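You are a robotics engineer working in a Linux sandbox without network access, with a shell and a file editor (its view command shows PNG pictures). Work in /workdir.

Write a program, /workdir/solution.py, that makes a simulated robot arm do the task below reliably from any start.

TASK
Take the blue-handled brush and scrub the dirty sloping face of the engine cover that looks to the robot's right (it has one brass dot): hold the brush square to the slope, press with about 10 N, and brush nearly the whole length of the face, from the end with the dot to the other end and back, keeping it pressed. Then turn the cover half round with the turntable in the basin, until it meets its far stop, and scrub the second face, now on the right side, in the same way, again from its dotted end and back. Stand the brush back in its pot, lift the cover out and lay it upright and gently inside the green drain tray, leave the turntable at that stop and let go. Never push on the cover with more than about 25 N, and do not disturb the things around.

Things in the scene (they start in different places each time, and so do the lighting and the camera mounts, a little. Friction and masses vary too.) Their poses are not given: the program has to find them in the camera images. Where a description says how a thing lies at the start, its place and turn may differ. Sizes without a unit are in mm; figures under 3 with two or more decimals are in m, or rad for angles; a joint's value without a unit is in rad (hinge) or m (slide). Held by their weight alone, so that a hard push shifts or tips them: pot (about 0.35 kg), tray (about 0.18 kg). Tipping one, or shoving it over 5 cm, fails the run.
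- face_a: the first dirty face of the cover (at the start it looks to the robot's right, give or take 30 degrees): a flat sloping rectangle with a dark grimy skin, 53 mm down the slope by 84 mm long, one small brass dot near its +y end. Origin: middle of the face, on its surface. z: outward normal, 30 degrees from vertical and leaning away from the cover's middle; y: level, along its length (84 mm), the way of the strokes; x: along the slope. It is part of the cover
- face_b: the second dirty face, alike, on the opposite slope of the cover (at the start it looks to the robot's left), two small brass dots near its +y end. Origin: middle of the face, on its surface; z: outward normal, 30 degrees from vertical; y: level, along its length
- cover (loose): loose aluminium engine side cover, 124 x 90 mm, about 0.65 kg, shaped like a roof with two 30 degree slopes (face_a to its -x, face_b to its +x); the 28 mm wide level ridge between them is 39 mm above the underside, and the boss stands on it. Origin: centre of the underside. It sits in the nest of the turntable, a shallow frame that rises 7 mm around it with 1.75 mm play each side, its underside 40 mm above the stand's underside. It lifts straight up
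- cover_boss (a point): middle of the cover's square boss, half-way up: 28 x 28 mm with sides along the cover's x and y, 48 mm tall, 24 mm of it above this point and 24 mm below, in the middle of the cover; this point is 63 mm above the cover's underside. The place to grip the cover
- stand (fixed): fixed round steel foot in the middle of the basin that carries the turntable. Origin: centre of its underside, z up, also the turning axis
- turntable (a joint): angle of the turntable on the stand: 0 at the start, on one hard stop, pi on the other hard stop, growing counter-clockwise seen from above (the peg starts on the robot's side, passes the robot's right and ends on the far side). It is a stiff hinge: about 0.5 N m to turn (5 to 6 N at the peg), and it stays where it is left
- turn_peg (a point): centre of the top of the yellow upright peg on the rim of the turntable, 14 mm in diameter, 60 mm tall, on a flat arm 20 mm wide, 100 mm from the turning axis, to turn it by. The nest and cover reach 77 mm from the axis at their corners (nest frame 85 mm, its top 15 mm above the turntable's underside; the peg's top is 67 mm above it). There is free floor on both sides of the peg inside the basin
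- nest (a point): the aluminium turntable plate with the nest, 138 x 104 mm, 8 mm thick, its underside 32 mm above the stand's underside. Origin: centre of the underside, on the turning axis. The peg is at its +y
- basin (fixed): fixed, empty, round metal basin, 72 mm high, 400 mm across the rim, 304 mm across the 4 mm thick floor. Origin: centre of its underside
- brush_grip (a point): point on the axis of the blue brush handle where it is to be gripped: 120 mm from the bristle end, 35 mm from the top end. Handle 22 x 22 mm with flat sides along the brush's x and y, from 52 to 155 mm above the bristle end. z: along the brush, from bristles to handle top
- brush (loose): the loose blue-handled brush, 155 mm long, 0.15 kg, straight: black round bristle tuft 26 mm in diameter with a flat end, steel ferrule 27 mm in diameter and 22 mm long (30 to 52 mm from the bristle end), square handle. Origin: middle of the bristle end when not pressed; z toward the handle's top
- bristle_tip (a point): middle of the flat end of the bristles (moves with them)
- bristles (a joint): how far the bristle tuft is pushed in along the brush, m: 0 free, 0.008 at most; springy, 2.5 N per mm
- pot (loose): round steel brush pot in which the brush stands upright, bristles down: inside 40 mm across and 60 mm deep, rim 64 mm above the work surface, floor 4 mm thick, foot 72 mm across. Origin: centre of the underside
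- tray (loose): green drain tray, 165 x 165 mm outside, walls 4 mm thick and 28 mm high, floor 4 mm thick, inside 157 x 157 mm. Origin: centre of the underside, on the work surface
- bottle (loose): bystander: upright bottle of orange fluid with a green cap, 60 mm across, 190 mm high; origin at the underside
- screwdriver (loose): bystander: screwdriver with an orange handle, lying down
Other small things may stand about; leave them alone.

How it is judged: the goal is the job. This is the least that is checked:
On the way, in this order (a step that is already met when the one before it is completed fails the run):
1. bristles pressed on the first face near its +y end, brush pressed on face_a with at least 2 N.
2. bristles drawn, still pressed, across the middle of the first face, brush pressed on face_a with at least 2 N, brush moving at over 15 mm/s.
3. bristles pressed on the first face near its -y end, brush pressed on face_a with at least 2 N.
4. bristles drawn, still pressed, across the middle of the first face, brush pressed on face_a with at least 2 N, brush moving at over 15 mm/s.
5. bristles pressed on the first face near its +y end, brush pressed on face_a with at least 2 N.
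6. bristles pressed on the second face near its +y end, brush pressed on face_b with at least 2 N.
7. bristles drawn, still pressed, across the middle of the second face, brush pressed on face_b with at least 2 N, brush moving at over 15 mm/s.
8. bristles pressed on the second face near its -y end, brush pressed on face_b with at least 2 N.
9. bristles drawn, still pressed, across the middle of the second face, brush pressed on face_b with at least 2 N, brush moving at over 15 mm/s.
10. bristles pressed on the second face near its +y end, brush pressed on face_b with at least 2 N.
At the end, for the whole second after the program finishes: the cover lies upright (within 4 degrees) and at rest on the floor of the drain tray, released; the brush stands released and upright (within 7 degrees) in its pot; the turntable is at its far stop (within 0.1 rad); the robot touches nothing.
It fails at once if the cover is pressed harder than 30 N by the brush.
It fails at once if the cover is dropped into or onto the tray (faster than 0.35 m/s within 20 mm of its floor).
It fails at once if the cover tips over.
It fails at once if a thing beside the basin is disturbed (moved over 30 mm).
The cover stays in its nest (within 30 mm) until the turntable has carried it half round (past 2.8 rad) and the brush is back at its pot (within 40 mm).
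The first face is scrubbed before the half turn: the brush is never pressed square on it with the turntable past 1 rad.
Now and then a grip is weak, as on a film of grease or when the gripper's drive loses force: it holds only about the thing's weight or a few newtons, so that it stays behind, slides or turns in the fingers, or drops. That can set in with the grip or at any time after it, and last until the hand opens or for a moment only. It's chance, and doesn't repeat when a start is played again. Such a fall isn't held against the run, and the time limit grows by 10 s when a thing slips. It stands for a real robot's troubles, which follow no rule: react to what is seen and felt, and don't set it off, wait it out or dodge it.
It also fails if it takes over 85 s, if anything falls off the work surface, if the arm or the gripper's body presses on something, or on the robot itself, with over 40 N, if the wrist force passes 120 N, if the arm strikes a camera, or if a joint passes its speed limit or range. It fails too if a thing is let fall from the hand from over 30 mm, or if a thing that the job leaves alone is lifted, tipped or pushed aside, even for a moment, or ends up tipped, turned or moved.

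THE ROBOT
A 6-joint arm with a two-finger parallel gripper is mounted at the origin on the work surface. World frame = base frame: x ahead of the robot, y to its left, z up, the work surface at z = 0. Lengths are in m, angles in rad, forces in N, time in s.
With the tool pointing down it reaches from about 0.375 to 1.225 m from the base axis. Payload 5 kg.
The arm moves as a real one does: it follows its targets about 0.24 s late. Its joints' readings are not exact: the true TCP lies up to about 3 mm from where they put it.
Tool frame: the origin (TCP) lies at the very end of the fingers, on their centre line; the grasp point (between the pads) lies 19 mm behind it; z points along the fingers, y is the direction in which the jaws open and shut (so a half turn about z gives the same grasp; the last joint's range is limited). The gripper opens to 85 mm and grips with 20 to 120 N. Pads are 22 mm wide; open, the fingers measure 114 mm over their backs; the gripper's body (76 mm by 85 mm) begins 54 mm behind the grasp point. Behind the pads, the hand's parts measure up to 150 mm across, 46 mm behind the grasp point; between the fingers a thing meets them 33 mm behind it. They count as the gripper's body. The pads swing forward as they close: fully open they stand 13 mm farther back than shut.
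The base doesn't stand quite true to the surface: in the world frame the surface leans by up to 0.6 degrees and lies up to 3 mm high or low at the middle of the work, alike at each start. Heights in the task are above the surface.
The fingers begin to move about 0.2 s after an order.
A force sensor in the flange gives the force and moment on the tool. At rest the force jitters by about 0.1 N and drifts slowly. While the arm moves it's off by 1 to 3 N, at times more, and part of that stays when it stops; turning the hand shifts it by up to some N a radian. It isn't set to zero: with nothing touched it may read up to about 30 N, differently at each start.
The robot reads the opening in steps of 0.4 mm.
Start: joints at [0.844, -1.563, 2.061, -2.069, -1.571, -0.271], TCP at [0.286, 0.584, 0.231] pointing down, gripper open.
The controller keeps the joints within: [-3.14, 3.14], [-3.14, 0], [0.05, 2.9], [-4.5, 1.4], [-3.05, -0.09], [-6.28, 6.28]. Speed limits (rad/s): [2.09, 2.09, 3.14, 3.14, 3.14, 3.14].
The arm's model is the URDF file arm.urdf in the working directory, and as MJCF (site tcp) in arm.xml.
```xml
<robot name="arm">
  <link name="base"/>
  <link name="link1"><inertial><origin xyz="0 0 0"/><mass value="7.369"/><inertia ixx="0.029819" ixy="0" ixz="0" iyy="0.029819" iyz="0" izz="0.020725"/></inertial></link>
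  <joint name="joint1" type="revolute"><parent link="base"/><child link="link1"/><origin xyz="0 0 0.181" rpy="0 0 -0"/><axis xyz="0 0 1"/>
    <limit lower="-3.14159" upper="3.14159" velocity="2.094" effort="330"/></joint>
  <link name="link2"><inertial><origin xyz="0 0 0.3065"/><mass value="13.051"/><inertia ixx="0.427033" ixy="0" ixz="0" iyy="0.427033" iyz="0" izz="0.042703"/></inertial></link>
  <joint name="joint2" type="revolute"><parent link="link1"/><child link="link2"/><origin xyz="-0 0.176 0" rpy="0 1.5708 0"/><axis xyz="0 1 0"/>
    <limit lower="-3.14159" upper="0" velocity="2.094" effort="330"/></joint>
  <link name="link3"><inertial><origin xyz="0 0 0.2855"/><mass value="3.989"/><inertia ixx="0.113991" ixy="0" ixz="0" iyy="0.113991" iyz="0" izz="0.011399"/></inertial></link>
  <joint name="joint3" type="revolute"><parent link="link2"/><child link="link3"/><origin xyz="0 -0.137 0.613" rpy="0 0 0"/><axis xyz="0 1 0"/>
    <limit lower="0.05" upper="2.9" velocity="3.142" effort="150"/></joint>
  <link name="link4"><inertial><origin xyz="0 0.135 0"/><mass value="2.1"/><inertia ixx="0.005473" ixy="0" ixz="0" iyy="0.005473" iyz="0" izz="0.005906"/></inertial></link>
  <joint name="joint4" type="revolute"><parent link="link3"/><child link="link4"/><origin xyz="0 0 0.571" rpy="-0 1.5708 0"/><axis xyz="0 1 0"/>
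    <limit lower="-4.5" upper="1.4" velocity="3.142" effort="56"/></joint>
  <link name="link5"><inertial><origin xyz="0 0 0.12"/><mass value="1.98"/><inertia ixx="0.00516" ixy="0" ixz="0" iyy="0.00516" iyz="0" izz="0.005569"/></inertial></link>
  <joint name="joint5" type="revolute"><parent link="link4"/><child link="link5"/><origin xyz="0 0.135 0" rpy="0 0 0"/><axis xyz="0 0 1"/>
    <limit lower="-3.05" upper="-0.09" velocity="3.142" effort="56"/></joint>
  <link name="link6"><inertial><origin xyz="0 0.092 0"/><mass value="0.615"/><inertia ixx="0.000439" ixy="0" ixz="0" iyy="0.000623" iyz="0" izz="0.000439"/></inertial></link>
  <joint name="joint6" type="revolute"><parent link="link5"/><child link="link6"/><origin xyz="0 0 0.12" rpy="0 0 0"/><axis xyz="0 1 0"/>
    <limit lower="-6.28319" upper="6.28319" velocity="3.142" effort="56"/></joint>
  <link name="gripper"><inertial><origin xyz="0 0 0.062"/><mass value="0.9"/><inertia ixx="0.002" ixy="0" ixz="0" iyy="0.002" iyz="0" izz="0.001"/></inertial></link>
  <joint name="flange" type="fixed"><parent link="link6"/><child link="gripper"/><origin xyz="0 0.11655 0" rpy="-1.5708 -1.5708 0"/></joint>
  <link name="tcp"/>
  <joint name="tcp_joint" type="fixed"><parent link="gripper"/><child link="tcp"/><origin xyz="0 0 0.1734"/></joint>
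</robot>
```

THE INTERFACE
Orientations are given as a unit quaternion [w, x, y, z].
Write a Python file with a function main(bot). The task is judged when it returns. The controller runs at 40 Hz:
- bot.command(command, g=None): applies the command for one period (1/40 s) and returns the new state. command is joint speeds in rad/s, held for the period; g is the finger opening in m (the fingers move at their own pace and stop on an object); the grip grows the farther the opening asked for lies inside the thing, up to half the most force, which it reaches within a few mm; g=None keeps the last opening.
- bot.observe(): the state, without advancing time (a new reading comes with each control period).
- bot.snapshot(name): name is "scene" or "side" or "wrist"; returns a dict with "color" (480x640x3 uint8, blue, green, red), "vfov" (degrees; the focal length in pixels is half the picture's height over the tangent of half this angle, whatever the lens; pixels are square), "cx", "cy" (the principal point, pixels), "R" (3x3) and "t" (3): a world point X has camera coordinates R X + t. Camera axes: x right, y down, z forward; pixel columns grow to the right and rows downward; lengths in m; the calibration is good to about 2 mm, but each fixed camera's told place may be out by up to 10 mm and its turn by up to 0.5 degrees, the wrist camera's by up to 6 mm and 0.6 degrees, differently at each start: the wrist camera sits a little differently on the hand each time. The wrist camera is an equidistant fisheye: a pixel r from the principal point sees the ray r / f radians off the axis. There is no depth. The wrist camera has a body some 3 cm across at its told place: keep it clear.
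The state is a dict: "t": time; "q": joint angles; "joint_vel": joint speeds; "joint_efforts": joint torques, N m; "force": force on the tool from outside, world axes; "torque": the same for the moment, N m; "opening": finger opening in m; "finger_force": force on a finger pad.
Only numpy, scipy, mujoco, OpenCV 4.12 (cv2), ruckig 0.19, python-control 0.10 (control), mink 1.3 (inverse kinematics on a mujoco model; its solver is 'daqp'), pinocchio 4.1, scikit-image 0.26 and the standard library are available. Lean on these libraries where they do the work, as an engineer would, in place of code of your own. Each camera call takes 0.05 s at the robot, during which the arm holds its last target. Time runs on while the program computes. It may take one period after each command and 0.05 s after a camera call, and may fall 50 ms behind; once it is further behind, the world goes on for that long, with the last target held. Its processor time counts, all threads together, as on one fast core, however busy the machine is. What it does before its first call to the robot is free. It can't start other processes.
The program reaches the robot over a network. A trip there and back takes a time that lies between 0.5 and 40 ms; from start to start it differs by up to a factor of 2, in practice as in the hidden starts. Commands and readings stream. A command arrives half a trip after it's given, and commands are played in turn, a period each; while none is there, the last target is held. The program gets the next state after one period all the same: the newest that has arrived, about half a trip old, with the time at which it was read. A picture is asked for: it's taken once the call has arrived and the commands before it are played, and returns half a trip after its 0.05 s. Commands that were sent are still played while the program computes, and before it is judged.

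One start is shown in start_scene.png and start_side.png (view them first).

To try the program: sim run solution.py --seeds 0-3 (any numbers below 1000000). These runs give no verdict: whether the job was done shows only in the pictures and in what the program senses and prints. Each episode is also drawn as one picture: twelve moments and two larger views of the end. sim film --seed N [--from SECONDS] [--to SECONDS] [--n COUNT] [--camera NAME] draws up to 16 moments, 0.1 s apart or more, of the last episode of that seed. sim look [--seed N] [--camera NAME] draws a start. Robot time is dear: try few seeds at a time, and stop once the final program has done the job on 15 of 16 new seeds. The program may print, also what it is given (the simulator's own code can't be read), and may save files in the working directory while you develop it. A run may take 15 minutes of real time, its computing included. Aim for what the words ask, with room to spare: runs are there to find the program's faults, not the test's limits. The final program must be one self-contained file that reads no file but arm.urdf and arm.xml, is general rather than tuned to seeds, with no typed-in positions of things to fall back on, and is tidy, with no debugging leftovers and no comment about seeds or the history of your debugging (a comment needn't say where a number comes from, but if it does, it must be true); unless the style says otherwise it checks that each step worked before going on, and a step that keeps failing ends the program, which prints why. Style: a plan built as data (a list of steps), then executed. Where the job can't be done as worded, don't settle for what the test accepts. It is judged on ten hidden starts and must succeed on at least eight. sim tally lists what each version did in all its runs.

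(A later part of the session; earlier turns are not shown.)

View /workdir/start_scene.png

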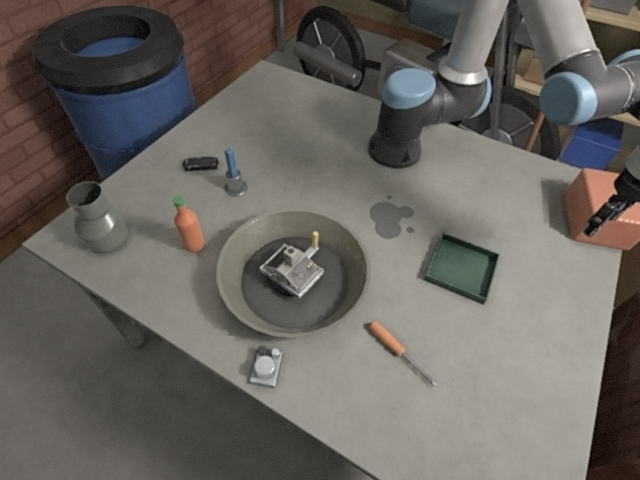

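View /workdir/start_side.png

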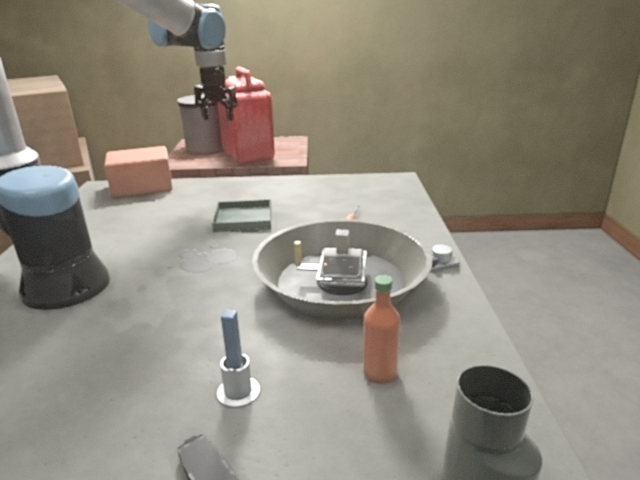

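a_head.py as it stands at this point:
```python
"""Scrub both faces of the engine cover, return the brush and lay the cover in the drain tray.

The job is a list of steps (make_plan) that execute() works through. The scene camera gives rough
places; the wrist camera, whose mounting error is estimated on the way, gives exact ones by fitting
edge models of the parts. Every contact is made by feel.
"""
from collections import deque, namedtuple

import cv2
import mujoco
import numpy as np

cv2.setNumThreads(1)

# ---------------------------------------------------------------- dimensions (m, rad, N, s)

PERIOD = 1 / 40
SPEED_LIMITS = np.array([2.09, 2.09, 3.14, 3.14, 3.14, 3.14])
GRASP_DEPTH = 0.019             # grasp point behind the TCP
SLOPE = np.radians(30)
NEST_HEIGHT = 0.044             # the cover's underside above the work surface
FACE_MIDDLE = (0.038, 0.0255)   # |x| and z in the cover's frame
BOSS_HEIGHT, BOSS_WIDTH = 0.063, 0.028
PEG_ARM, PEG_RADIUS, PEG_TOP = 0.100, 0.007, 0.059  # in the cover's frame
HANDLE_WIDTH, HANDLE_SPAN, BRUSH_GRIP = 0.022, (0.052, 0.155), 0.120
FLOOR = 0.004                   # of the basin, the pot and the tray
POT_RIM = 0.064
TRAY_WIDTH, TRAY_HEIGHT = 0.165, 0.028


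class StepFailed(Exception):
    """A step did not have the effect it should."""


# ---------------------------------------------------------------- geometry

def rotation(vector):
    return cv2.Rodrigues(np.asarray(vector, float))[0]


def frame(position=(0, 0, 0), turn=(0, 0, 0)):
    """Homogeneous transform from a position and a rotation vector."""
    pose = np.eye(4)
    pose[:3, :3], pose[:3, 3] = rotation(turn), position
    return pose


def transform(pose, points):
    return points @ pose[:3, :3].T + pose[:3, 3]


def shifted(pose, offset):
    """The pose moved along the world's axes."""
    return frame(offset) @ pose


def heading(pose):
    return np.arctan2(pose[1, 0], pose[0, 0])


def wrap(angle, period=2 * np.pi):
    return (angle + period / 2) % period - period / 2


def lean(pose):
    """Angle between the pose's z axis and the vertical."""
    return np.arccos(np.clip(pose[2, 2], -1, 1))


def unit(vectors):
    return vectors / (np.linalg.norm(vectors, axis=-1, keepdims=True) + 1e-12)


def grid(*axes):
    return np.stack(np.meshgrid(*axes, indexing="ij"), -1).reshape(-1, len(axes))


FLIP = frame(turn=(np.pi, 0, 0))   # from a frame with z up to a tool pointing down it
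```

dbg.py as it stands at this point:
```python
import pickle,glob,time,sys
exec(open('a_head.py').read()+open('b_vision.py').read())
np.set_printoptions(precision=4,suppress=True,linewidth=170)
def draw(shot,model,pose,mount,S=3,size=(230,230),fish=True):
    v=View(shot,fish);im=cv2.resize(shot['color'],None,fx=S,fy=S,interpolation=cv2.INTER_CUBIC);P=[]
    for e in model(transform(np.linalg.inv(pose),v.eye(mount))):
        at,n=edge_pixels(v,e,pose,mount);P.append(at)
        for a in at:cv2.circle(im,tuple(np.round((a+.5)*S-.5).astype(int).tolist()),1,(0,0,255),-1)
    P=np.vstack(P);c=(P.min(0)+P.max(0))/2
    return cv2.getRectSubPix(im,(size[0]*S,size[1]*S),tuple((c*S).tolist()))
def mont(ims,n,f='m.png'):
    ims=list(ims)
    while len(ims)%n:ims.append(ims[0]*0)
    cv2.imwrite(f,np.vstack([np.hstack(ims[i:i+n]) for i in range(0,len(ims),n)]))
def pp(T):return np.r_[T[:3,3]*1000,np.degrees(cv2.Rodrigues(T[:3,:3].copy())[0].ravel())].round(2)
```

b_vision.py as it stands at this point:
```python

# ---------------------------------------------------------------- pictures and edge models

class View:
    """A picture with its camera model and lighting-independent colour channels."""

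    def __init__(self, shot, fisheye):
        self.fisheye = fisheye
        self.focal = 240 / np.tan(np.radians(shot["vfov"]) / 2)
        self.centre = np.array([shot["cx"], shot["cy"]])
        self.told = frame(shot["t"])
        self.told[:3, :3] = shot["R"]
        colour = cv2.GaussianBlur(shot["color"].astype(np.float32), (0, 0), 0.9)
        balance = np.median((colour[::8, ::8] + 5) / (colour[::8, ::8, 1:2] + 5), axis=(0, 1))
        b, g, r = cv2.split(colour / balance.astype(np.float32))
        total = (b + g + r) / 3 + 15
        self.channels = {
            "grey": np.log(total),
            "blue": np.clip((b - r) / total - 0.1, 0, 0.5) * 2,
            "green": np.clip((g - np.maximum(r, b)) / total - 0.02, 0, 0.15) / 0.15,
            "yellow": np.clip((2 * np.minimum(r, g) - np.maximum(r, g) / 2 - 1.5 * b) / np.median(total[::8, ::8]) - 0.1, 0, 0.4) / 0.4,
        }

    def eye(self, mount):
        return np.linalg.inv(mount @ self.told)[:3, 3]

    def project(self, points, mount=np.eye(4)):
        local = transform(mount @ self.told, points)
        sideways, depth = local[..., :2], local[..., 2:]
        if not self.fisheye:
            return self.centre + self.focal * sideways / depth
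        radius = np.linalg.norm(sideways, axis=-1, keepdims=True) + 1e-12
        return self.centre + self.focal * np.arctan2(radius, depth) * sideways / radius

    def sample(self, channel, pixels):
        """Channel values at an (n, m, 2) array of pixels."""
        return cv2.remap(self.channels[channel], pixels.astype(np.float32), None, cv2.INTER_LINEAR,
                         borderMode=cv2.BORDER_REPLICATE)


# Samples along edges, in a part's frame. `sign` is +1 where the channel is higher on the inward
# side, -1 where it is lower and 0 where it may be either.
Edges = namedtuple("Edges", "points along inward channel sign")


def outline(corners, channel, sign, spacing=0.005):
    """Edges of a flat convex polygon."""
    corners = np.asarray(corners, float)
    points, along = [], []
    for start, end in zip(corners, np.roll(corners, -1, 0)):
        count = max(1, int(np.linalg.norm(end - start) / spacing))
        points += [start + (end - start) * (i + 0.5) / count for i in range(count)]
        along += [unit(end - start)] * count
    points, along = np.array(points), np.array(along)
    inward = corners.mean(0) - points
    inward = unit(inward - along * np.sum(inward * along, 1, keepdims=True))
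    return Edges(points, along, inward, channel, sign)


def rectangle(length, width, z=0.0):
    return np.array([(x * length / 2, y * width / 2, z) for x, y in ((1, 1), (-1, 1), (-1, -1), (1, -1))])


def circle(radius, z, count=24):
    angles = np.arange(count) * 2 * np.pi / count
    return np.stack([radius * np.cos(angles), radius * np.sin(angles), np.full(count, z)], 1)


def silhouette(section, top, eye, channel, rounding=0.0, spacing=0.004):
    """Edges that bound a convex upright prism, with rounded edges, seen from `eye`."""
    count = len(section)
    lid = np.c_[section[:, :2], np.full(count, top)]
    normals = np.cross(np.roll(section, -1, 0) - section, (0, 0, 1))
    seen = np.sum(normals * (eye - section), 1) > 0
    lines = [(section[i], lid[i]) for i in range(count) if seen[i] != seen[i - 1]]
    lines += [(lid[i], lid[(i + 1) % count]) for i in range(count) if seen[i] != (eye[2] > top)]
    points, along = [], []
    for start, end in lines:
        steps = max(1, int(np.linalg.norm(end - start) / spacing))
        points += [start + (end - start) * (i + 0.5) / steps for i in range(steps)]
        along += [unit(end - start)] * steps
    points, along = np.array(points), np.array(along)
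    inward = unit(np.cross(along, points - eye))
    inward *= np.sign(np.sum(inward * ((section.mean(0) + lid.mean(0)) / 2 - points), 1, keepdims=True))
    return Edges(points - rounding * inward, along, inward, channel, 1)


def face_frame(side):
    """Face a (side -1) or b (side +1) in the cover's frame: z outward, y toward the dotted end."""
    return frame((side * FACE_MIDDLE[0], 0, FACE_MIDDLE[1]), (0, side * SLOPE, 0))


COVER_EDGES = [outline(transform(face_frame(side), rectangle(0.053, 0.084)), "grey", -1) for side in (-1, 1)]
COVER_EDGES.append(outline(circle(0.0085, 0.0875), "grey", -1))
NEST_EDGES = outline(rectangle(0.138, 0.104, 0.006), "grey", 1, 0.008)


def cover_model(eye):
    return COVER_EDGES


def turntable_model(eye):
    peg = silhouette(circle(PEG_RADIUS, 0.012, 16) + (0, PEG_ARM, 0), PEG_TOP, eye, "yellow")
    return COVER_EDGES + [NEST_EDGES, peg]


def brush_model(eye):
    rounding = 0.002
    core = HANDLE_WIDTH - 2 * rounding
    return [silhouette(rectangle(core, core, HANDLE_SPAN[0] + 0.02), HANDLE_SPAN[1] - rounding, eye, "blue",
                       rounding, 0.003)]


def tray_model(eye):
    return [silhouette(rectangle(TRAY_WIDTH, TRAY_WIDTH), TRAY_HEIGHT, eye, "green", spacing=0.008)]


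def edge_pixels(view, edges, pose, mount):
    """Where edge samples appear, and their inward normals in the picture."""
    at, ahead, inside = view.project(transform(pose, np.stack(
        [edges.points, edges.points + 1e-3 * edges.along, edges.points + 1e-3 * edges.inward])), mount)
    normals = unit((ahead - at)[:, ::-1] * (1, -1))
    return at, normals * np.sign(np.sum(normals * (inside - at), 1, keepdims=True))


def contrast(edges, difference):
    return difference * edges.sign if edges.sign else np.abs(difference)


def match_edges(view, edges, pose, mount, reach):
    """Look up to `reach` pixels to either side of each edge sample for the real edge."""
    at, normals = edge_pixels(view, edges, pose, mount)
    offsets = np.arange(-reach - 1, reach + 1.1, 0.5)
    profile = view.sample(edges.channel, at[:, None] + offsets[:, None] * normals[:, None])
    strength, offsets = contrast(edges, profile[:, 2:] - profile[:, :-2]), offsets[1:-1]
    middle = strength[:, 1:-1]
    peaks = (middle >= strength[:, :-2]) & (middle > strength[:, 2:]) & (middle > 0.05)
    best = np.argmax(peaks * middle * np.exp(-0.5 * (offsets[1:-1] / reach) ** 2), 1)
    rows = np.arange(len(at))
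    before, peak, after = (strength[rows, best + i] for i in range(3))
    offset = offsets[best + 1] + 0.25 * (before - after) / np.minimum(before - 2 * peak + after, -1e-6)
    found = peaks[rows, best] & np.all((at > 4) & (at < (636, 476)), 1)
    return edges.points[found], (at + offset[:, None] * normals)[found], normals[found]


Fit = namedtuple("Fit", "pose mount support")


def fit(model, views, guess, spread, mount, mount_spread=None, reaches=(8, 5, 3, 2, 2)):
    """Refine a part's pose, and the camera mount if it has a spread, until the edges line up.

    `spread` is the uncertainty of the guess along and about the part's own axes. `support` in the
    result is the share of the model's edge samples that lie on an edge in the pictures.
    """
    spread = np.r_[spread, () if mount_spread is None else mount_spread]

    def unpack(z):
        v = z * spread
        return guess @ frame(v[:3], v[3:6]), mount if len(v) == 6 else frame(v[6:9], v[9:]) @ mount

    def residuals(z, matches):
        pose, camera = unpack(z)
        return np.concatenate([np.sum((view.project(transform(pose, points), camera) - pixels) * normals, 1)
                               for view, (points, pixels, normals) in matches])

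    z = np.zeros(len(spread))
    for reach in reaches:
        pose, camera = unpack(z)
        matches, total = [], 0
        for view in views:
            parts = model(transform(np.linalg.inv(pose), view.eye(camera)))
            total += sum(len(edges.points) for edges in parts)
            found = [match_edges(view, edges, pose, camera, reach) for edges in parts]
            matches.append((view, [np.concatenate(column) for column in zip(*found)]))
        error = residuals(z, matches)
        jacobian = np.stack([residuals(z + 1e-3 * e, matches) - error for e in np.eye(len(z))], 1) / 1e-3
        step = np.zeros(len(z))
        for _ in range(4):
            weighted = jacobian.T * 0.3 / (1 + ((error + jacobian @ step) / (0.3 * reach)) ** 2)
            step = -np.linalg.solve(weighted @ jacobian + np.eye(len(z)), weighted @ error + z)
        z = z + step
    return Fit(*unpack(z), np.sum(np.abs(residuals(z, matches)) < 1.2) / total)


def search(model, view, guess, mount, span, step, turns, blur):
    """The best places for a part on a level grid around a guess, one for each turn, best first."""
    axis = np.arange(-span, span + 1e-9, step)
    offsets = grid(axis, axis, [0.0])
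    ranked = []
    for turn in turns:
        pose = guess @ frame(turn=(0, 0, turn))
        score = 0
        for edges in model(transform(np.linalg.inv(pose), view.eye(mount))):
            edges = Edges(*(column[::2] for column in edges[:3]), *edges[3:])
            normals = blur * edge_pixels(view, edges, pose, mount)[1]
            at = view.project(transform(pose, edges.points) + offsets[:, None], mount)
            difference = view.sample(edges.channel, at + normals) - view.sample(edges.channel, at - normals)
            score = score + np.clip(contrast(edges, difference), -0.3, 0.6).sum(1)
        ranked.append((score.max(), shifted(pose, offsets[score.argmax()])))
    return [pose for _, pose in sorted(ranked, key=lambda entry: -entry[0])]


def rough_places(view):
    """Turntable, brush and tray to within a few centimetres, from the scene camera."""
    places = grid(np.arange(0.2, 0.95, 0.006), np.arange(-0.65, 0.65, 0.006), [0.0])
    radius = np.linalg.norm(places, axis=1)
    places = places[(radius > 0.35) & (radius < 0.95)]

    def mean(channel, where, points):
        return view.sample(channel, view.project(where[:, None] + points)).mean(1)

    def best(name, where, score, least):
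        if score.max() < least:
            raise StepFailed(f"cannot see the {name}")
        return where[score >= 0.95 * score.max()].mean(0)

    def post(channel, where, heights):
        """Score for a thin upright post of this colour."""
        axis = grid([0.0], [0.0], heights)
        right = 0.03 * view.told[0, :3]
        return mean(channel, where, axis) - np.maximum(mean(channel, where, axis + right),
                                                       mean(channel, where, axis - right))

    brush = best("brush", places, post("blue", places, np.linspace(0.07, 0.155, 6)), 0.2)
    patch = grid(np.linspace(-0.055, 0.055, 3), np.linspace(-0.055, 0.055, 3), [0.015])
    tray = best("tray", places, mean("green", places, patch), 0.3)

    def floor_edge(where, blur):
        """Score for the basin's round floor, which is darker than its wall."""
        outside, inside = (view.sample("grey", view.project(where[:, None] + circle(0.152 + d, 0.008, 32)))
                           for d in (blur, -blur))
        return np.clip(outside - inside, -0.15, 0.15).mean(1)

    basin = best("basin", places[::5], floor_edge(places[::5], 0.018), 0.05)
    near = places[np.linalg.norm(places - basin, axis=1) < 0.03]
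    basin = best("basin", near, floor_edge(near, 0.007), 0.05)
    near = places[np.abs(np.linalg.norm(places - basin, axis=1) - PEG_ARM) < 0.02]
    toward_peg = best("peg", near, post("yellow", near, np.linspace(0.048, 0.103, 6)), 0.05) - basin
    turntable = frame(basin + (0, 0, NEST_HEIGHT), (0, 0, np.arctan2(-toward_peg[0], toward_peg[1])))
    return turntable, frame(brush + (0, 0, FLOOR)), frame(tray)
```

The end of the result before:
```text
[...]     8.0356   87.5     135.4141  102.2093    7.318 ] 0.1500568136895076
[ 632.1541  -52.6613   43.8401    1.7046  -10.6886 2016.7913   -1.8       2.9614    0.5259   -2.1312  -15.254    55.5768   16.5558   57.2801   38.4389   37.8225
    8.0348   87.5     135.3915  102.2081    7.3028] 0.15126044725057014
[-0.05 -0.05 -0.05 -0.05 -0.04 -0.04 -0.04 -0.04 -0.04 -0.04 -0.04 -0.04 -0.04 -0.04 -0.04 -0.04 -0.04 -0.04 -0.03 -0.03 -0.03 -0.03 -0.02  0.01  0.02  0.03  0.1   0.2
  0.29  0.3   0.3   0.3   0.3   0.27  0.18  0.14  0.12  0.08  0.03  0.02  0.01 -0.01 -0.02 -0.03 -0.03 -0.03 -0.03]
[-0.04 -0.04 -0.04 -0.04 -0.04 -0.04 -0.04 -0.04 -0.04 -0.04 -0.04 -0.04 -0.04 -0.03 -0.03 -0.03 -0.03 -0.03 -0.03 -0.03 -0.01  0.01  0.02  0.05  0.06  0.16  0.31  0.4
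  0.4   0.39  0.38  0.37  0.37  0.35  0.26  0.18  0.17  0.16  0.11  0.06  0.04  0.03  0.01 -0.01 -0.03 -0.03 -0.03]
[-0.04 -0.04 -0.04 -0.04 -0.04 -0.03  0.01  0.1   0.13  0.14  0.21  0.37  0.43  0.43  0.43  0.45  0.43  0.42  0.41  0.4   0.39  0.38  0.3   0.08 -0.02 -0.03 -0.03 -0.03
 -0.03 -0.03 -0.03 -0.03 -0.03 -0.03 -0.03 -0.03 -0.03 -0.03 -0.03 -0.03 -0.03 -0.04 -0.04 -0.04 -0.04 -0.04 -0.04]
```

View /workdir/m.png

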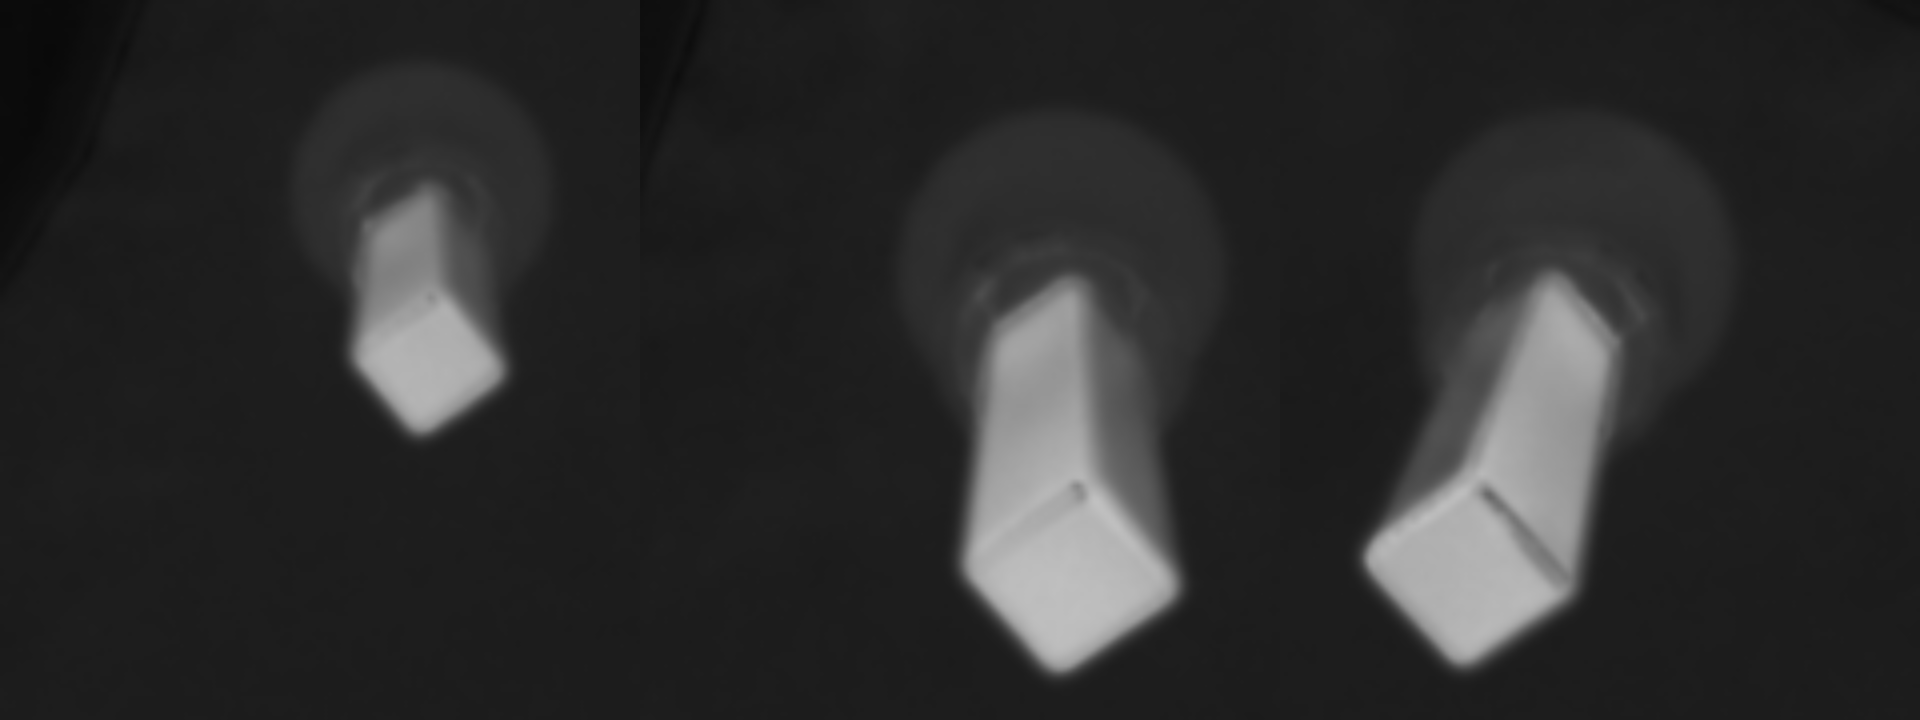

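```bash
cd /workdir; python3 - <<'E'
s=open('a_head.py').read()
s=s.replace("FACE_MIDDLE = (0.038, 0.0255)   #","FACE_MIDDLE = (0.037, 0.026)    #")
open('a_head.py','w').write(s)
s=open('b_vision.py').read()
s=s.replace("rectangle(0.053, 0.084)","rectangle(0.047, 0.077)").replace("circle(0.0085, 0.0875)","circle(0.008, 0.0875)").replace("rectangle(0.138, 0.104, 0.006)","rectangle(0.1355, 0.102, 0.007)")
s=s.replace('np.clip((b - r) / total - 0.1, 0, 0.5) * 2','np.clip((b - r) / total - 0.03, 0, 0.4) / 0.4')
a=s.index('def brush_model');b=s.index('def tray_model')
s=s[:a]+'''def handle_faces():
    """Outward normal and edges of the handle's top and of its four sides."""
    width, (bottom, top) = HANDLE_WIDTH - 0.001, HANDLE_SPAN
    faces = [(np.array([0, 0, 1.0]), outline(rectangle(width, width, top - 0.0005), "blue", 1, 0.002))]
    for turn in np.arange(4) * np.pi / 2:
        side = frame(turn=(0, 0, turn)) @ frame((width / 2, 0, (bottom + top) / 2), (0, np.pi / 2, 0))
        faces.append((side[:3, 2], outline(transform(side, rectangle(top - bottom, width)), "blue", 1, 0.004)))
    return faces


HANDLE_FACES = handle_faces()


def brush_model(eye):
    """The border of those faces of the handle that are seen squarely enough to look blue."""
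    facing = [(normal, edges) for normal, edges in HANDLE_FACES
              if normal @ unit(eye - edges.points.mean(0)) > 0.15]
    parts = []
    for _, edges in facing:
        border = np.all([edges.inward @ normal > -0.5 for normal, _ in facing], 0)
        parts.append(Edges(*(column[border] for column in edges[:3]), *edges[3:]))
    return parts


'''+s[b:]
s=s.replace('def silhouette(section, top, eye, channel, rounding=0.0, spacing=0.004):\n    """Edges that bound a convex upright prism, with rounded edges, seen from `eye`."""','def silhouette(section, top, eye, channel, spacing=0.004):\n    """Edges that bound a convex upright prism seen from `eye`."""').replace("Edges(points - rounding * inward,","Edges(points,")
open('b_vision.py','w').write(s)
E
cat > c_arm.py <<'E'

# ---------------------------------------------------------------- the arm

def smooth(fraction):
    """Minimum-jerk progress."""
    u = np.clip(fraction, 0, 1)
    return u ** 3 * (10 - 15 * u + 6 * u * u)


def to_vector(pose, near_yaw):
    """A tool pose as position, tilt (two components) and the yaw nearest to `near_yaw`."""
    upright = pose @ FLIP
    tilt = unit(np.cross((0, 0, 1), upright[:3, 2])) * lean(upright)
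    yaw = heading(rotation(-tilt) @ upright[:3, :3])
    return np.r_[pose[:3, 3], tilt[:2], near_yaw + wrap(yaw - near_yaw)]


def to_pose(vector):
    return frame(vector[:3], (vector[3], vector[4], 0)) @ frame(turn=(0, 0, vector[5])) @ FLIP


class Arm:
    """Streams tool poses to the robot and reads its sensors."""

    LEAD = 0.10       # targets run this far ahead, which offsets part of the servo's lag
    SETTLE = 0.3

    def __init__(self, bot):
        self.model = mujoco.MjModel.from_xml_path("arm.xml")
        self.data = mujoco.MjData(self.model)
        self.bot = bot
        self.state = bot.observe()
        self.wanted = np.array(self.state["q"])
        self.sent = self.wanted.copy()
        self.vector = to_vector(self.forward(self.wanted), 0.0)
        self.opening = None
        self.forces = deque([self.state["force"]], maxlen=4)
        self.watch = None

    def forward(self, q):
        self.data.qpos[:] = q
        mujoco.mj_kinematics(self.model, self.data)
        pose = frame(self.data.site_xpos[0])
        pose[:3, :3] = self.data.site_xmat[0].reshape(3, 3)
        return pose

    def inverse(self, pose, q):
        """Newton steps from a nearby configuration."""
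        jacobian = np.zeros((6, 6))
        for _ in range(3):
            now = self.forward(q)
            mujoco.mj_comPos(self.model, self.data)
            mujoco.mj_jacSite(self.model, self.data, jacobian[:3], jacobian[3:], 0)
            error = np.r_[pose[:3, 3] - now[:3, 3], cv2.Rodrigues(pose[:3, :3] @ now[:3, :3].T)[0].ravel()]
            q = q + np.linalg.solve(jacobian, error)
        return q

    @property
    def target(self):
        return to_pose(self.vector)

    @property
    def pose(self):
        return self.forward(self.state["q"])

    @property
    def force(self):
        """Force on the tool over the last few periods; it includes the sensor's offset."""
        return np.mean(self.forces, 0)

    def tick(self, vector):
        """Aim at a pose vector for one period."""
        q = self.inverse(to_pose(vector), self.wanted)
        if np.any(q < self.model.jnt_range[:, 0] + 0.03) or np.any(q > self.model.jnt_range[:, 1] - 0.03):
            raise StepFailed("a joint would leave its range")
        ahead = q + (q - self.wanted) * self.LEAD / PERIOD
        speed = np.clip((ahead - self.sent) / PERIOD, -0.9 * SPEED_LIMITS, 0.9 * SPEED_LIMITS)
        self.state = self.bot.command(speed, self.opening)
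        self.vector, self.wanted, self.sent = vector, q, self.sent + speed * PERIOD
        self.forces.append(self.state["force"])

    def aim(self, pose):
        self.tick(to_vector(pose, self.vector[5]))

    def wait(self, seconds=SETTLE):
        for _ in range(round(seconds / PERIOD)):
            self.tick(self.vector)

    def follow(self, path, duration, until=None):
        """Play path(time), slowed where a joint would run too fast. True if `until` ended it."""
        time = 0.0
        while time < duration:
            change = self.inverse(to_pose(path(time + PERIOD)), self.wanted) - self.wanted
            time += PERIOD / max(1.0, np.max(np.abs(change) / (0.75 * SPEED_LIMITS * PERIOD)))
            self.tick(path(time))
            if until is not None and until():
                return True
        return False

    def move(self, *poses, pace=1.0, overlap=0.35, until=None):
        """Straight minimum-jerk moves through the poses, with rounded corners."""
        start = last = self.vector
        legs, end = [], 0.0
        for pose in poses:
            goal = to_vector(pose, last[5])
            distance, angle = np.linalg.norm((goal - last)[:3]), np.linalg.norm((goal - last)[3:])
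            duration = max(0.25, distance / 0.42, np.sqrt(distance / 0.4), angle / 1.15, np.sqrt(angle / 1.4)) / pace
            begin = end - overlap * min(duration, legs[-1][1]) if legs else 0.0
            legs.append((begin, duration, goal - last))
            last, end = goal, begin + duration
        return self.follow(lambda t: start + sum(smooth((t - b) / d) * change for b, d, change in legs), end, until)

    def creep(self, offset, speed, until):
        """Move steadily by up to `offset`. True if `until` ended it."""
        start, duration = self.vector, np.linalg.norm(offset) / speed
        return self.follow(lambda t: start + np.r_[offset, 0, 0, 0] * t / duration, duration, until)

    def set_fingers(self, opening):
        """Order an opening and wait until the fingers have stopped."""
        self.opening = opening
        self.wait(0.3)
        for _ in range(12):
            before = self.state["opening"]
            self.wait(0.1)
            if abs(self.state["opening"] - before) < 0.0006:
                break

    def picture(self, camera="wrist"):
        return View(self.bot.snapshot(camera), fisheye=camera == "wrist")

E
cat > d_job.py <<'E'

# ---------------------------------------------------------------- the job

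PRESS, PRESS_LIMIT, BRISTLE_STIFFNESS = 10.0, 20.0, 2500.0
STROKE, STROKE_TIME = 0.032, 1.6      # the tuft's middle travels from +STROKE to -STROKE and back
TRAVEL_HEIGHT = 0.26                  # of the TCP: clears everything with or without the brush
UP = np.array([0.0, 0.0, 1.0])
BRUSH_GRASP = frame((0, 0, BRUSH_GRIP - GRASP_DEPTH)) @ FLIP           # the tool in the brush's frame
COVER_GRASP = frame((0, 0, BOSS_HEIGHT + 0.003 - GRASP_DEPTH), (0, 0, np.pi / 2)) @ FLIP
MOUNT_SPREAD = [0.003] * 3 + [0.005] * 3
ON_SURFACE = [0.01, 0.01, 0.003, 0.006, 0.006, 0.2]


def at_height(pose, height):
    return shifted(pose, UP * (height - pose[2, 3]))


def nearest_turn(pose, yaw, period):
    """The pose turned about its own z by whole periods so that its heading is nearest to `yaw`."""
    return pose @ frame(turn=(0, 0, yaw + wrap(heading(pose) - yaw, period) - heading(pose)))


def require(condition, problem):
    if not condition:
        raise StepFailed(problem)


class Job:
    """What is known about the scene, and the actions that the plan's steps call."""

    def __init__(self, bot):
        self.arm = Arm(bot)
        self.mount = np.eye(4)        # correction to the wrist camera's told pose
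        self.turntable, self.brush, self.tray = rough_places(self.arm.picture("scene"))
        self.cover = self.pot = self.held = self.eye = None

    # ------------------------------------------------------------ looking

    def look(self):
        self.arm.wait()
        return self.arm.picture()

    def viewpoint(self, place, height, yaw, offset=0.067):
        """Tool pointing down, `offset` short of the place; the default puts the camera over it."""
        return frame((*place[:2, 3], height), (0, 0, yaw)) @ frame((-offset, 0, 0)) @ FLIP

    def rise(self):
        """The way out from wherever the tool is, for use as the first pose of a move."""
        return at_height(self.arm.target, max(TRAVEL_HEIGHT, self.arm.vector[2]))

    def find_turntable(self):
        """Two views a quarter turn apart give both the turntable's pose and the camera's mount."""
        views, yaw = [], heading(self.turntable)
        self.arm.move(self.rise(), self.viewpoint(self.turntable, 0.23, yaw, 0.04), overlap=0.6)
        views.append(self.look())
        self.arm.move(self.viewpoint(self.turntable, 0.19, yaw - np.pi / 2, 0.04))
        views.append(self.look())
        guess = search(turntable_model, views[0], self.turntable, self.mount, 0.036, 0.004,
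                       np.arange(-0.3, 0.31, 0.06), 3)[0]
        first = fit(turntable_model, views[:1], guess, ON_SURFACE, self.mount)
        found = fit(turntable_model, views, first.pose, ON_SURFACE, np.eye(4), MOUNT_SPREAD, (14, 10, 6, 3, 2, 2))
        log("turntable", found)
        require(found.support > 0.45, "cannot make out the cover")
        self.turntable = self.cover = found.pose
        self.mount = found.mount

    def find_tray(self):
        self.arm.move(self.rise(), self.viewpoint(self.tray, TRAVEL_HEIGHT, self.arm.vector[5], 0.02), overlap=0.6)
        view = self.look()
        guess = search(tray_model, view, self.tray, self.mount, 0.048, 0.006, np.arange(0, 1.57, 0.1), 4)[0]
        found = fit(tray_model, [view], guess, ON_SURFACE, self.mount)
        log("tray", found)
        require(found.support > 0.5, "cannot make out the tray")
        self.tray = found.pose

    # ------------------------------------------------------------ the brush

    def take_brush(self):
        arm = self.arm
        arm.opening = 0.06
        arm.move(self.rise(), self.viewpoint(self.brush, 0.22, heading(self.turntable), 0.06), overlap=0.6)
        above = self.look()
        guess = search(brush_model, above, self.brush, self.mount, 0.04, 0.003, np.arange(0, 1.57, 0.2), 4)[0]
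        found = fit(brush_model, [above], guess, ON_SURFACE, self.mount)
        log("brush1", found)
        require(found.support > 0.5, "cannot make out the brush")
        brush = nearest_turn(found.pose, heading(self.turntable), np.pi / 2)
        arm.move(shifted(brush @ BRUSH_GRASP, UP * 0.07))
        found = fit(brush_model, [above, self.look()], brush, ON_SURFACE, self.mount)
        log("brush2", found)
        require(found.support > 0.5, "cannot make out the brush")
        self.brush = self.pot = found.pose
        rest = arm.force
        grasp = self.brush @ BRUSH_GRASP
        blocked = arm.move(grasp @ frame((0, 0, -0.05)), grasp, pace=0.7,
                           until=lambda: np.linalg.norm(arm.force - rest) > 8)
        require(not blocked, "the fingers met something on the way to the brush")
        arm.set_fingers(0.0)
        log("grip", arm.state["opening"], arm.state["finger_force"], arm.force - rest)
        require(abs(arm.state["opening"] - HANDLE_WIDTH) < 0.003, "the fingers did not close on the handle")
        self.held = np.linalg.inv(BRUSH_GRASP)
        self.see_held()
        arm.move(shifted(grasp, UP * 0.08), pace=0.8)
        arm.wait(0.15)
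        self.see_held()

    def see_held(self):
        view = self.arm.picture()
        tool = self.arm.pose
        found = fit(brush_model, [view], tool @ self.held @ frame((0, 0, 0)), [0.003] * 3 + [0.03] * 3, self.mount)
        log("held", Fit(BRUSH_GRASP @ np.linalg.inv(tool) @ found.pose, np.eye(4), found.support))

    def tool_for(self, pose):
        """The tool pose that puts the held thing at `pose`."""
        return pose @ np.linalg.inv(self.held)

    def scrub(self, side):
        arm = self.arm
        face = self.cover @ face_frame(side)
        normal = face[:3, 2]

        def brush_at(along, depth):
            return self.tool_for(face @ frame((0, along, -depth), (0, 0, 0 if side < 0 else np.pi)))

        depth = -0.008
        arm.move(self.rise(), at_height(brush_at(STROKE, -0.05), TRAVEL_HEIGHT - 0.01), brush_at(STROKE, -0.03),
                 brush_at(STROKE, depth), overlap=0.5)
        arm.wait()
        self.see_held()
        arm.wait(0.1)
        rest = arm.force

        def press(along, gain):
            nonlocal depth
            force = (arm.force - rest) @ normal
            require(force < PRESS_LIMIT, "the brush pressed too hard")
            depth += gain * PERIOD * (PRESS - force) / BRISTLE_STIFFNESS
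            require(depth < 0.013, "the brush gave way instead of pressing")
            arm.aim(brush_at(along, depth))
            trace.append((arm.state["t"], along, depth, *(face[:3, :3].T @ (arm.force - rest))))
            return force

        trace = []
        while press(STROKE, 2.5) < PRESS - 1:
            pass
        forces = []
        for start in (STROKE, -STROKE):
            times = np.arange(PERIOD, STROKE_TIME + 0.15, PERIOD)
            forces += [press(start * np.cos(np.pi * min(t / STROKE_TIME, 1)), 1.5) for t in times]
        for _ in range(6):
            press(STROKE, 1.5)
        log("scrub", np.array(trace)[::8] * (1, 1000, 1000, 1, 1, 1))
        arm.move(brush_at(STROKE, -0.03))
        self.see_held()
        require(min(forces) > 4, "the brush did not stay pressed")

    def turn_cover(self):
        """Push the peg round with the flat of the handle, just below the fingers."""
        arm = self.arm
        contact = frame((PEG_RADIUS, PEG_ARM, PEG_TOP), (0, -np.radians(10), 0))
        brush = contact @ frame((HANDLE_WIDTH / 2, 0, GRASP_DEPTH + 0.017 - BRUSH_GRIP), (0, 0, -np.pi / 2))

        def pusher(angle):
            return self.tool_for(self.turntable @ frame(turn=(0, 0, angle)) @ brush)

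        start, near_stop = -0.14, np.pi - 0.06
        arm.move(self.rise(), at_height(pusher(start), TRAVEL_HEIGHT), pusher(start), overlap=0.4)
        arm.wait()
        rest = arm.pose[:3, :3].T @ arm.force

        def push():
            f = arm.pose[:3, :3].T @ arm.force - rest
            trace.append((arm.state["t"], arm.vector[5], *f))
            return f[1]

        trace = []

        def sweep(angle):
            return to_vector(pusher(angle), arm.vector[5])

        arm.follow(lambda t: sweep(start - start * t / 0.5), 0.5, until=lambda: abs(push()) > 25)
        jammed = arm.follow(lambda t: sweep(near_stop * smooth(t / 3.5)), 3.5, until=lambda: abs(push()) > 25)
        require(not jammed, "the turntable jammed")
        arm.wait(0.1)
        stopped = arm.follow(lambda t: sweep(near_stop + 0.1 * t), 2.0, until=lambda: abs(push()) > 14)
        for _ in range(10):
            arm.wait(PERIOD); push()
        log("turn", np.array(trace)[::6], np.array(trace)[-24:])
        require(stopped, "the turntable did not meet its stop")
        arm.move(pusher(np.pi - 0.12), at_height(pusher(np.pi - 0.12), TRAVEL_HEIGHT - 0.02))
        self.cover = self.turntable @ frame(turn=(0, 0, np.pi))
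        view = self.look()
        log("turned", fit(turntable_model, [view], self.cover, ON_SURFACE, self.mount), Fit(self.cover, self.mount, 0))

    def return_brush(self):
        arm = self.arm
        standing = self.tool_for(self.pot)
        arm.move(self.rise(), at_height(standing, TRAVEL_HEIGHT), shifted(standing, UP * (POT_RIM + 0.008)),
                 overlap=0.5)
        arm.wait()
        self.see_held()
        rest = arm.force
        blocked = arm.move(shifted(standing, UP * 0.005), pace=0.45, until=lambda: np.linalg.norm(arm.force - rest) > 6)
        require(not blocked, "the brush did not enter the pot")
        arm.wait(0.2)
        rest = arm.force
        require(arm.creep(UP * -0.015, 0.008, lambda: (arm.force - rest)[2] > 1.5), "the brush found no floor")
        arm.wait(0.2)
        log("stood", (arm.target - standing)[2, 3], arm.force - rest)
        arm.set_fingers(0.06)
        arm.move(shifted(standing, UP * 0.07))
        log("standing", fit(brush_model, [self.look()], self.pot, [0.003] * 3 + [0.05] * 3, self.mount))

    # ------------------------------------------------------------ the cover

    def take_cover(self):
        arm = self.arm
        arm.opening = 0.06
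        grasp_turn = nearest_turn(self.cover @ frame(turn=(0, 0, np.pi / 2)), arm.vector[5], np.pi)
        arm.move(self.rise(), self.viewpoint(self.cover, TRAVEL_HEIGHT - 0.02, heading(grasp_turn), 0.03),
                 self.viewpoint(self.cover, 0.17, heading(grasp_turn), 0.03), overlap=0.6)
        found = fit(cover_model, [self.look()], self.cover, ON_SURFACE, self.mount)
        log("cover", found)
        require(found.support > 0.4, "cannot make out the cover")
        self.cover = found.pose
        grasp = nearest_turn(self.cover, arm.vector[5] - np.pi / 2, np.pi) @ COVER_GRASP
        rest = arm.force
        blocked = arm.move(grasp @ frame((0, 0, -0.055)), grasp, pace=0.7,
                           until=lambda: np.linalg.norm(arm.force - rest) > 8)
        require(not blocked, "the fingers met something on the way to the boss")
        arm.wait(0.2)
        rest = arm.force
        arm.set_fingers(0.0)
        log("grip", arm.state["opening"], arm.state["finger_force"], arm.force - rest)
        require(abs(arm.state["opening"] - BOSS_WIDTH) < 0.003, "the fingers did not close on the boss")
        self.held = np.linalg.inv(grasp) @ self.cover
        arm.move(shifted(grasp, UP * 0.015), pace=0.5)
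        arm.wait()
        log("weight", arm.force - rest)

    def lay_cover(self):
        arm = self.arm
        lying = self.tool_for(nearest_turn(self.tray, heading(self.cover), np.pi / 2) @ frame(UP * FLOOR))
        height = 0.115 + lying[2, 3] - FLOOR
        arm.move(at_height(arm.target, height), at_height(lying, height), shifted(lying, UP * 0.008),
                 pace=0.7, overlap=0.25)
        arm.wait()
        log("heldcover", fit(cover_model, [arm.picture()], arm.pose @ self.held, ON_SURFACE, self.mount), Fit(arm.pose @ self.held, self.mount, 0))
        rest = arm.force
        require(arm.creep(UP * -0.018, 0.006, lambda: (arm.force - rest)[2] > 3), "the cover found no floor")
        arm.wait(0.2)
        log("laid", (arm.target - lying)[2, 3], arm.force - rest)
        self.cover = arm.pose @ self.held
        arm.set_fingers(0.06)
        arm.move(shifted(arm.target, UP * 0.1))
        log("lying", fit(cover_model, [self.look()], self.cover, ON_SURFACE, self.mount))


# ---------------------------------------------------------------- the plan

def main(bot):
    job = Job(bot)
    for f, a in [(job.find_turntable, ()), (job.find_tray, ()), (job.take_brush, ()), (job.scrub, (-1,)), (job.turn_cover, ()),
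                 (job.scrub, (1,)), (job.return_brush, ()), (job.take_cover, ()), (job.lay_cover, ())]:
        f(*a)
        log("DONE", f.__name__)
E
cat > z_dev.py <<'E'

import pickle, traceback
np.set_printoptions(precision=2, suppress=True, linewidth=170)
_R = {'shots': [], 'log': [], 'txt': []}
def _pp(T): return np.r_[T[:3,3]*1000, np.degrees(cv2.Rodrigues(T[:3,:3].copy())[0].ravel())].round(1)
def log(*a):
    t = _R['log'][-1][0]['t'] if _R['log'] else 0
    s = f"{t:.1f} " + " ".join(f"{_pp(x.pose)} s={x.support:.2f}" + (f" m={_pp(x.mount)}" if a[0]=='turntable' else "") if isinstance(x, Fit) else f"{x:.4g}" if isinstance(x,float) else str(x) for x in a)
    _R['txt'].append(s)
class _Bot:
    def __init__(s, b): s.b = b
    def observe(s): return s.b.observe()
    def command(s, c, g=None):
        st = s.b.command(c, g); _R['log'].append((st, c, g)); return st
    def snapshot(s, n):
        c = s.b.snapshot(n); _R['shots'].append(dict(c, n=n, s=s.b.observe())); return c
_main = main
def main(bot):
    try: _main(_Bot(bot))
    except BaseException: _R['txt'].append(traceback.format_exc()); print(_R['txt'][-1][-300:])
    finally:
        k = '%06d' % (abs(_R['shots'][0]['t'][0])*1e6 % 1e6); import glob as _g
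        k += '_%d' % len(_g.glob(f'd/r_{k}_*.pkl'))
        print('KEY', k); pickle.dump(_R, open(f'd/r_{k}.pkl', 'wb')); open(f'd/r_{k}.txt', 'w').write("\n".join(_R['txt'])+"\n")
E
cat > mk.sh <<'E'
cat a_head.py b_vision.py c_arm.py d_job.py z_dev.py > dev.py
E
sh mk.sh; sim run dev.py --seeds 1; cat d/r_*.txt
```

```text
seed 1: ran (52.18 s, 0.09 s of it while the program computed)
  peaks (forces smoothed over 0.04 s; joint_speed as a share of its limit): {'wrist_N': 116.53, 'joint_speed': 0.75}
  printed:
    KEY 244807_0
seed 1 drawn, picture: /workdir/pics/film_21_1.png
1 run
4.0 turntable [634.4 -51.4  44.1   0.   -0.5 112.3] s=0.94 m=[-4.   2.6  0.7 -0.1 -0.1 -0. ]
4.0 DONE find_turntable
5.7 tray [491.3 343.6 -11.6  -0.   -0.1  82. ] s=0.96
5.7 DONE find_tray
7.9 brush1 [ 509.8 -304.4    3.4    0.     0.    38.1] s=0.88
8.7 brush2 [ 509.2 -305.2   -0.6   -0.1    0.1  127.2] s=0.74
10.2 grip 0.02138 62.54 [-0.17  0.1   1.08]
10.2 held [-0.2 -3.  -0.9 -1.1  0.2 -0.3] s=0.58
10.9 held [-0.8 -0.9 -1.1 -0.3  0.4  0.2] s=0.61
10.9 DONE take_brush
12.6 held [-1.3 -0.6 -3.4 -0.1 -0.3  0.2] s=0.61
18.5 scrub [[ 12.78  32.    -7.75  -0.02   0.05  -0.05]
 [ 12.97  32.    -5.75  -0.05  -0.27   0.15]
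 [ 13.18  32.    -3.76  -0.07  -0.1   -0.09]
 [ 13.38  32.    -1.74  -0.15  -0.36  -0.22]
 [ 13.57  32.     0.28  -0.27  -0.15  -0.18]
 [ 13.78  32.     2.33  -0.49  -0.24  -0.43]
 [ 13.97  32.     4.43  -0.33  -0.2   -0.46]
 [ 14.18  32.     6.2    0.26   0.16   3.56]
 [ 14.38  32.     7.17   0.84   0.44   6.48]
 [ 14.57  32.     7.9    0.89   0.39   6.51]
 [ 14.78  32.     8.42   1.03   0.68   8.25]
 [ 14.97  31.85   8.65   1.25   1.05   9.28]
 [ 15.18  28.22   8.71   0.08   2.11   9.74]
 [ 15.38  20.3    8.8   -0.76   1.87   9.28]
 [ 15.57   9.29   8.84  -0.37   2.14   9.26]
 [ 15.78  -3.14   8.95  -0.7    2.01   8.68]
 [ 15.97 -15.08   9.07  -0.63   1.85   9.58]
 [ 16.18 -24.74   9.1   -0.46   2.18   9.55]
 [ 16.38 -30.62   9.17  -0.23   1.7    9.77]
 [ 16.57 -32.     9.2   -0.45   1.84   9.57]
 [ 16.77 -31.04   9.23  -0.15   2.01   9.95]
 [ 16.98 -25.7    9.25  -0.43  -1.86   9.85]
 [ 17.18 -16.45   9.28  -0.16  -2.51   9.44]
 [ 17.38  -4.7    9.36  -1.13  -2.11   9.37]
 [ 17.57   7.78   9.39  -0.47  -2.41   9.75]
 [ 17.77  19.06   9.4    0.06  -2.43   9.89]
 [ 17.98  27.45   9.37  -0.31  -2.27  10.17]
 [ 18.18  31.65   9.33  -0.54  -2.26  10.53]
 [ 18.38  32.     9.26  -0.52  -2.18  10.52]]
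18.9 held [-1.9 -0.5 -1.4 -0.2 -0.2 -0.4] s=0.66
18.9 DONE scrub
26.8 turn [[ 21.38   0.26  -0.07   0.03  -0.09]
 [ 21.53   0.3   -0.44  -0.57  -0.  ]
 [ 21.68   0.34  -0.14  -0.14  -0.35]
 [ 21.83   0.38   0.07  -0.46  -0.38]
 [ 21.98   0.39  -0.43  -0.1    0.22]
 [ 22.13   0.4    0.21  -0.46   0.33]
 [ 22.28   0.44   1.02  -5.38  -0.61]
 [ 22.43   0.49   0.38  -5.93  -0.8 ]
 [ 22.58   0.59   0.46  -6.36  -1.15]
 [ 22.73   0.71  -0.87  -6.02  -1.1 ]
 [ 22.88   0.86   0.02  -7.27   0.18]
 [ 23.03   1.05   0.46  -7.13   0.24]
 [ 23.18   1.26   0.33  -7.49   2.22]
 [ 23.33   1.48   1.43  -8.75   1.02]
 [ 23.48   1.72   2.25  -8.25   1.45]
 [ 23.63   1.97   3.09  -8.94   1.52]
 [ 23.78   2.22   3.62  -7.95   1.36]
 [ 23.93   2.45   5.34  -7.31   0.99]
 [ 24.08   2.68   5.63  -5.9    1.03]
 [ 24.23   2.88   6.13  -6.54   0.02]
 [ 24.38   3.05   5.25  -6.55   0.92]
 [ 24.53   3.2    5.24  -4.82   0.88]
 [ 24.68   3.31   6.51  -3.71   1.02]
 [ 24.83   3.39   5.61  -3.3    1.13]
 [ 24.98   3.44   6.18  -3.71   0.88]
 [ 25.13   3.46   5.97  -3.4   -0.12]
 [ 25.28   3.47   6.31  -3.44  -0.11]
 [ 25.53   3.47   6.31  -3.42   0.31]
 [ 25.68   3.49   6.28  -3.64   0.27]
 [ 25.83   3.5    6.18  -3.38   0.15]
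 [ 25.98   3.52   6.03  -3.3    0.19]
 [ 26.13   3.53   5.84  -3.73   0.46]
 [ 26.28   3.55   5.74  -3.48   0.55]
 [ 26.43   3.56   6.25  -5.26   1.12]
 [ 26.58   3.58   7.11 -14.64   2.85]
 [ 26.73   3.58   7.65 -22.18   3.62]] [[ 26.26   3.55   5.77  -3.42   0.55]
 [ 26.28   3.55   5.74  -3.48   0.55]
 [ 26.31   3.55   5.77  -3.57   0.6 ]
 [ 26.33   3.55   5.73  -3.5    0.53]
 [ 26.36   3.56   5.76  -3.45   0.54]
 [ 26.38   3.56   5.83  -3.36   0.5 ]
 [ 26.41   3.56   6.04  -4.07   0.73]
 [ 26.43   3.56   6.25  -5.26   1.12]
 [ 26.46   3.57   6.39  -6.76   1.41]
 [ 26.48   3.57   6.46  -8.68   1.85]
 [ 26.51   3.57   6.54 -10.11   2.05]
 [ 26.53   3.57   6.77 -11.61   2.24]
 [ 26.56   3.58   7.01 -13.14   2.63]
 [ 26.58   3.58   7.11 -14.64   2.85]
 [ 26.61   3.58   7.21 -16.14   3.15]
 [ 26.63   3.58   7.23 -17.55   3.35]
 [ 26.66   3.58   7.24 -19.05   3.36]
 [ 26.68   3.58   7.4  -20.35   3.52]
 [ 26.71   3.58   7.57 -21.44   3.63]
 [ 26.73   3.58   7.65 -22.18   3.62]
 [ 26.76   3.58   7.73 -22.56   3.68]
 [ 26.78   3.58   7.77 -22.78   3.69]
 [ 26.81   3.58   7.7  -22.99   3.59]
 [ 26.83   3.58   7.69 -23.09   3.66]]
27.9 turned [634.3 -52.6  44.    0.8   0.  -67.1] s=0.76 [634.4 -51.4  44.1   0.5   0.  -67.7] s=0.00
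27.9 DONE turn_cover
30.1 held [-1.2 -0.7 -3.2 -0.2 -0.3 -0.1] s=0.59
36.5 scrub [[ 30.34  32.    -7.75   0.    -0.01   0.01]
 [ 30.54  32.    -5.75   0.23   0.21  -0.14]
 [ 30.74  32.    -3.74  -0.12   0.07  -0.19]
 [ 30.94  32.    -1.73   0.33   0.18   0.01]
 [ 31.14  32.     0.28   0.27   0.18  -0.18]
 [ 31.34  32.     2.29   0.11   0.03   0.08]
 [ 31.54  32.     4.25   0.11  -0.12   0.88]
 [ 31.74  32.     5.75  -0.35  -0.72   4.49]
 [ 31.94  32.     6.61  -1.06   0.09   6.52]
 [ 32.14  32.     7.32  -0.97   0.21   6.84]
 [ 32.34  32.     7.79  -1.34  -0.42   8.49]
 [ 32.54  32.     8.16  -1.21   0.15   7.63]
 [ 32.74  32.     8.56  -1.2   -0.19   8.65]
 [ 32.94  31.85   8.75  -1.49  -0.19   9.38]
 [ 33.14  28.22   8.81  -0.75   1.37   9.43]
 [ 33.34  20.3    8.86   0.19   2.25   9.61]
 [ 33.54   9.29   8.96  -0.24   1.9    9.13]
 [ 33.74  -3.14   9.04  -0.35   2.34   9.5 ]
 [ 33.94 -15.08   9.09   0.26   1.78   9.9 ]
 [ 34.14 -24.74   9.09   0.4    1.79   9.9 ]
 [ 34.34 -30.62   9.1    0.38   1.49  10.18]
 [ 34.54 -32.     9.08   0.15   1.94  10.26]
 [ 34.74 -31.04   9.04   0.06   1.95  10.15]
 [ 34.94 -25.7    9.02   0.42  -1.87  10.41]
 [ 35.14 -16.45   8.95   0.39  -1.87  10.52]
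 [ 35.34  -4.7    8.93   0.58  -1.83   9.74]
 [ 35.54   7.78   8.95   0.27  -1.59  10.37]
 [ 35.74  19.06   8.93   0.08  -1.56  10.22]
 [ 35.94  27.45   8.94  -0.22  -1.87  10.  ]
 [ 36.14  31.65   8.96   0.17  -1.87   9.41]
 [ 36.34  32.     9.03   0.    -1.74   9.61]]
36.8 held [-1.5 -0.6 -1.4 -0.2 -0.3 -0.3] s=0.65
36.8 DONE scrub
38.5 held [-0.8 -1.  -1.1 -0.3  0.5  0.2] s=0.60
40.6 stood -0.0012 [-0.57  0.53  4.26]
42.0 standing [ 511.9 -304.5   -2.9   -0.7   -1.1  127.3] s=0.87
42.0 DONE return_brush
43.8 cover [631.6 -50.3  43.6   0.6   0.1 -67.7] s=0.93
45.5 grip 0.02738 61.21 [ 0.32 -0.54  1.59]
46.3 weight [-0.51  0.41 -7.2 ]
46.3 DONE take_cover
49.0 heldcover [495.2 346.1   6.3   0.8  -0.1 -97.9] s=0.67 [496.6 345.4   5.6   0.7  -0.3 -98. ] s=0.00
49.4 laid 0.00725 [-1.52 -0.61 12.51]
50.8 lying [497.2 346.8   6.8   0.8  -0.  -97.9] s=0.92
50.8 DONE lay_cover
```

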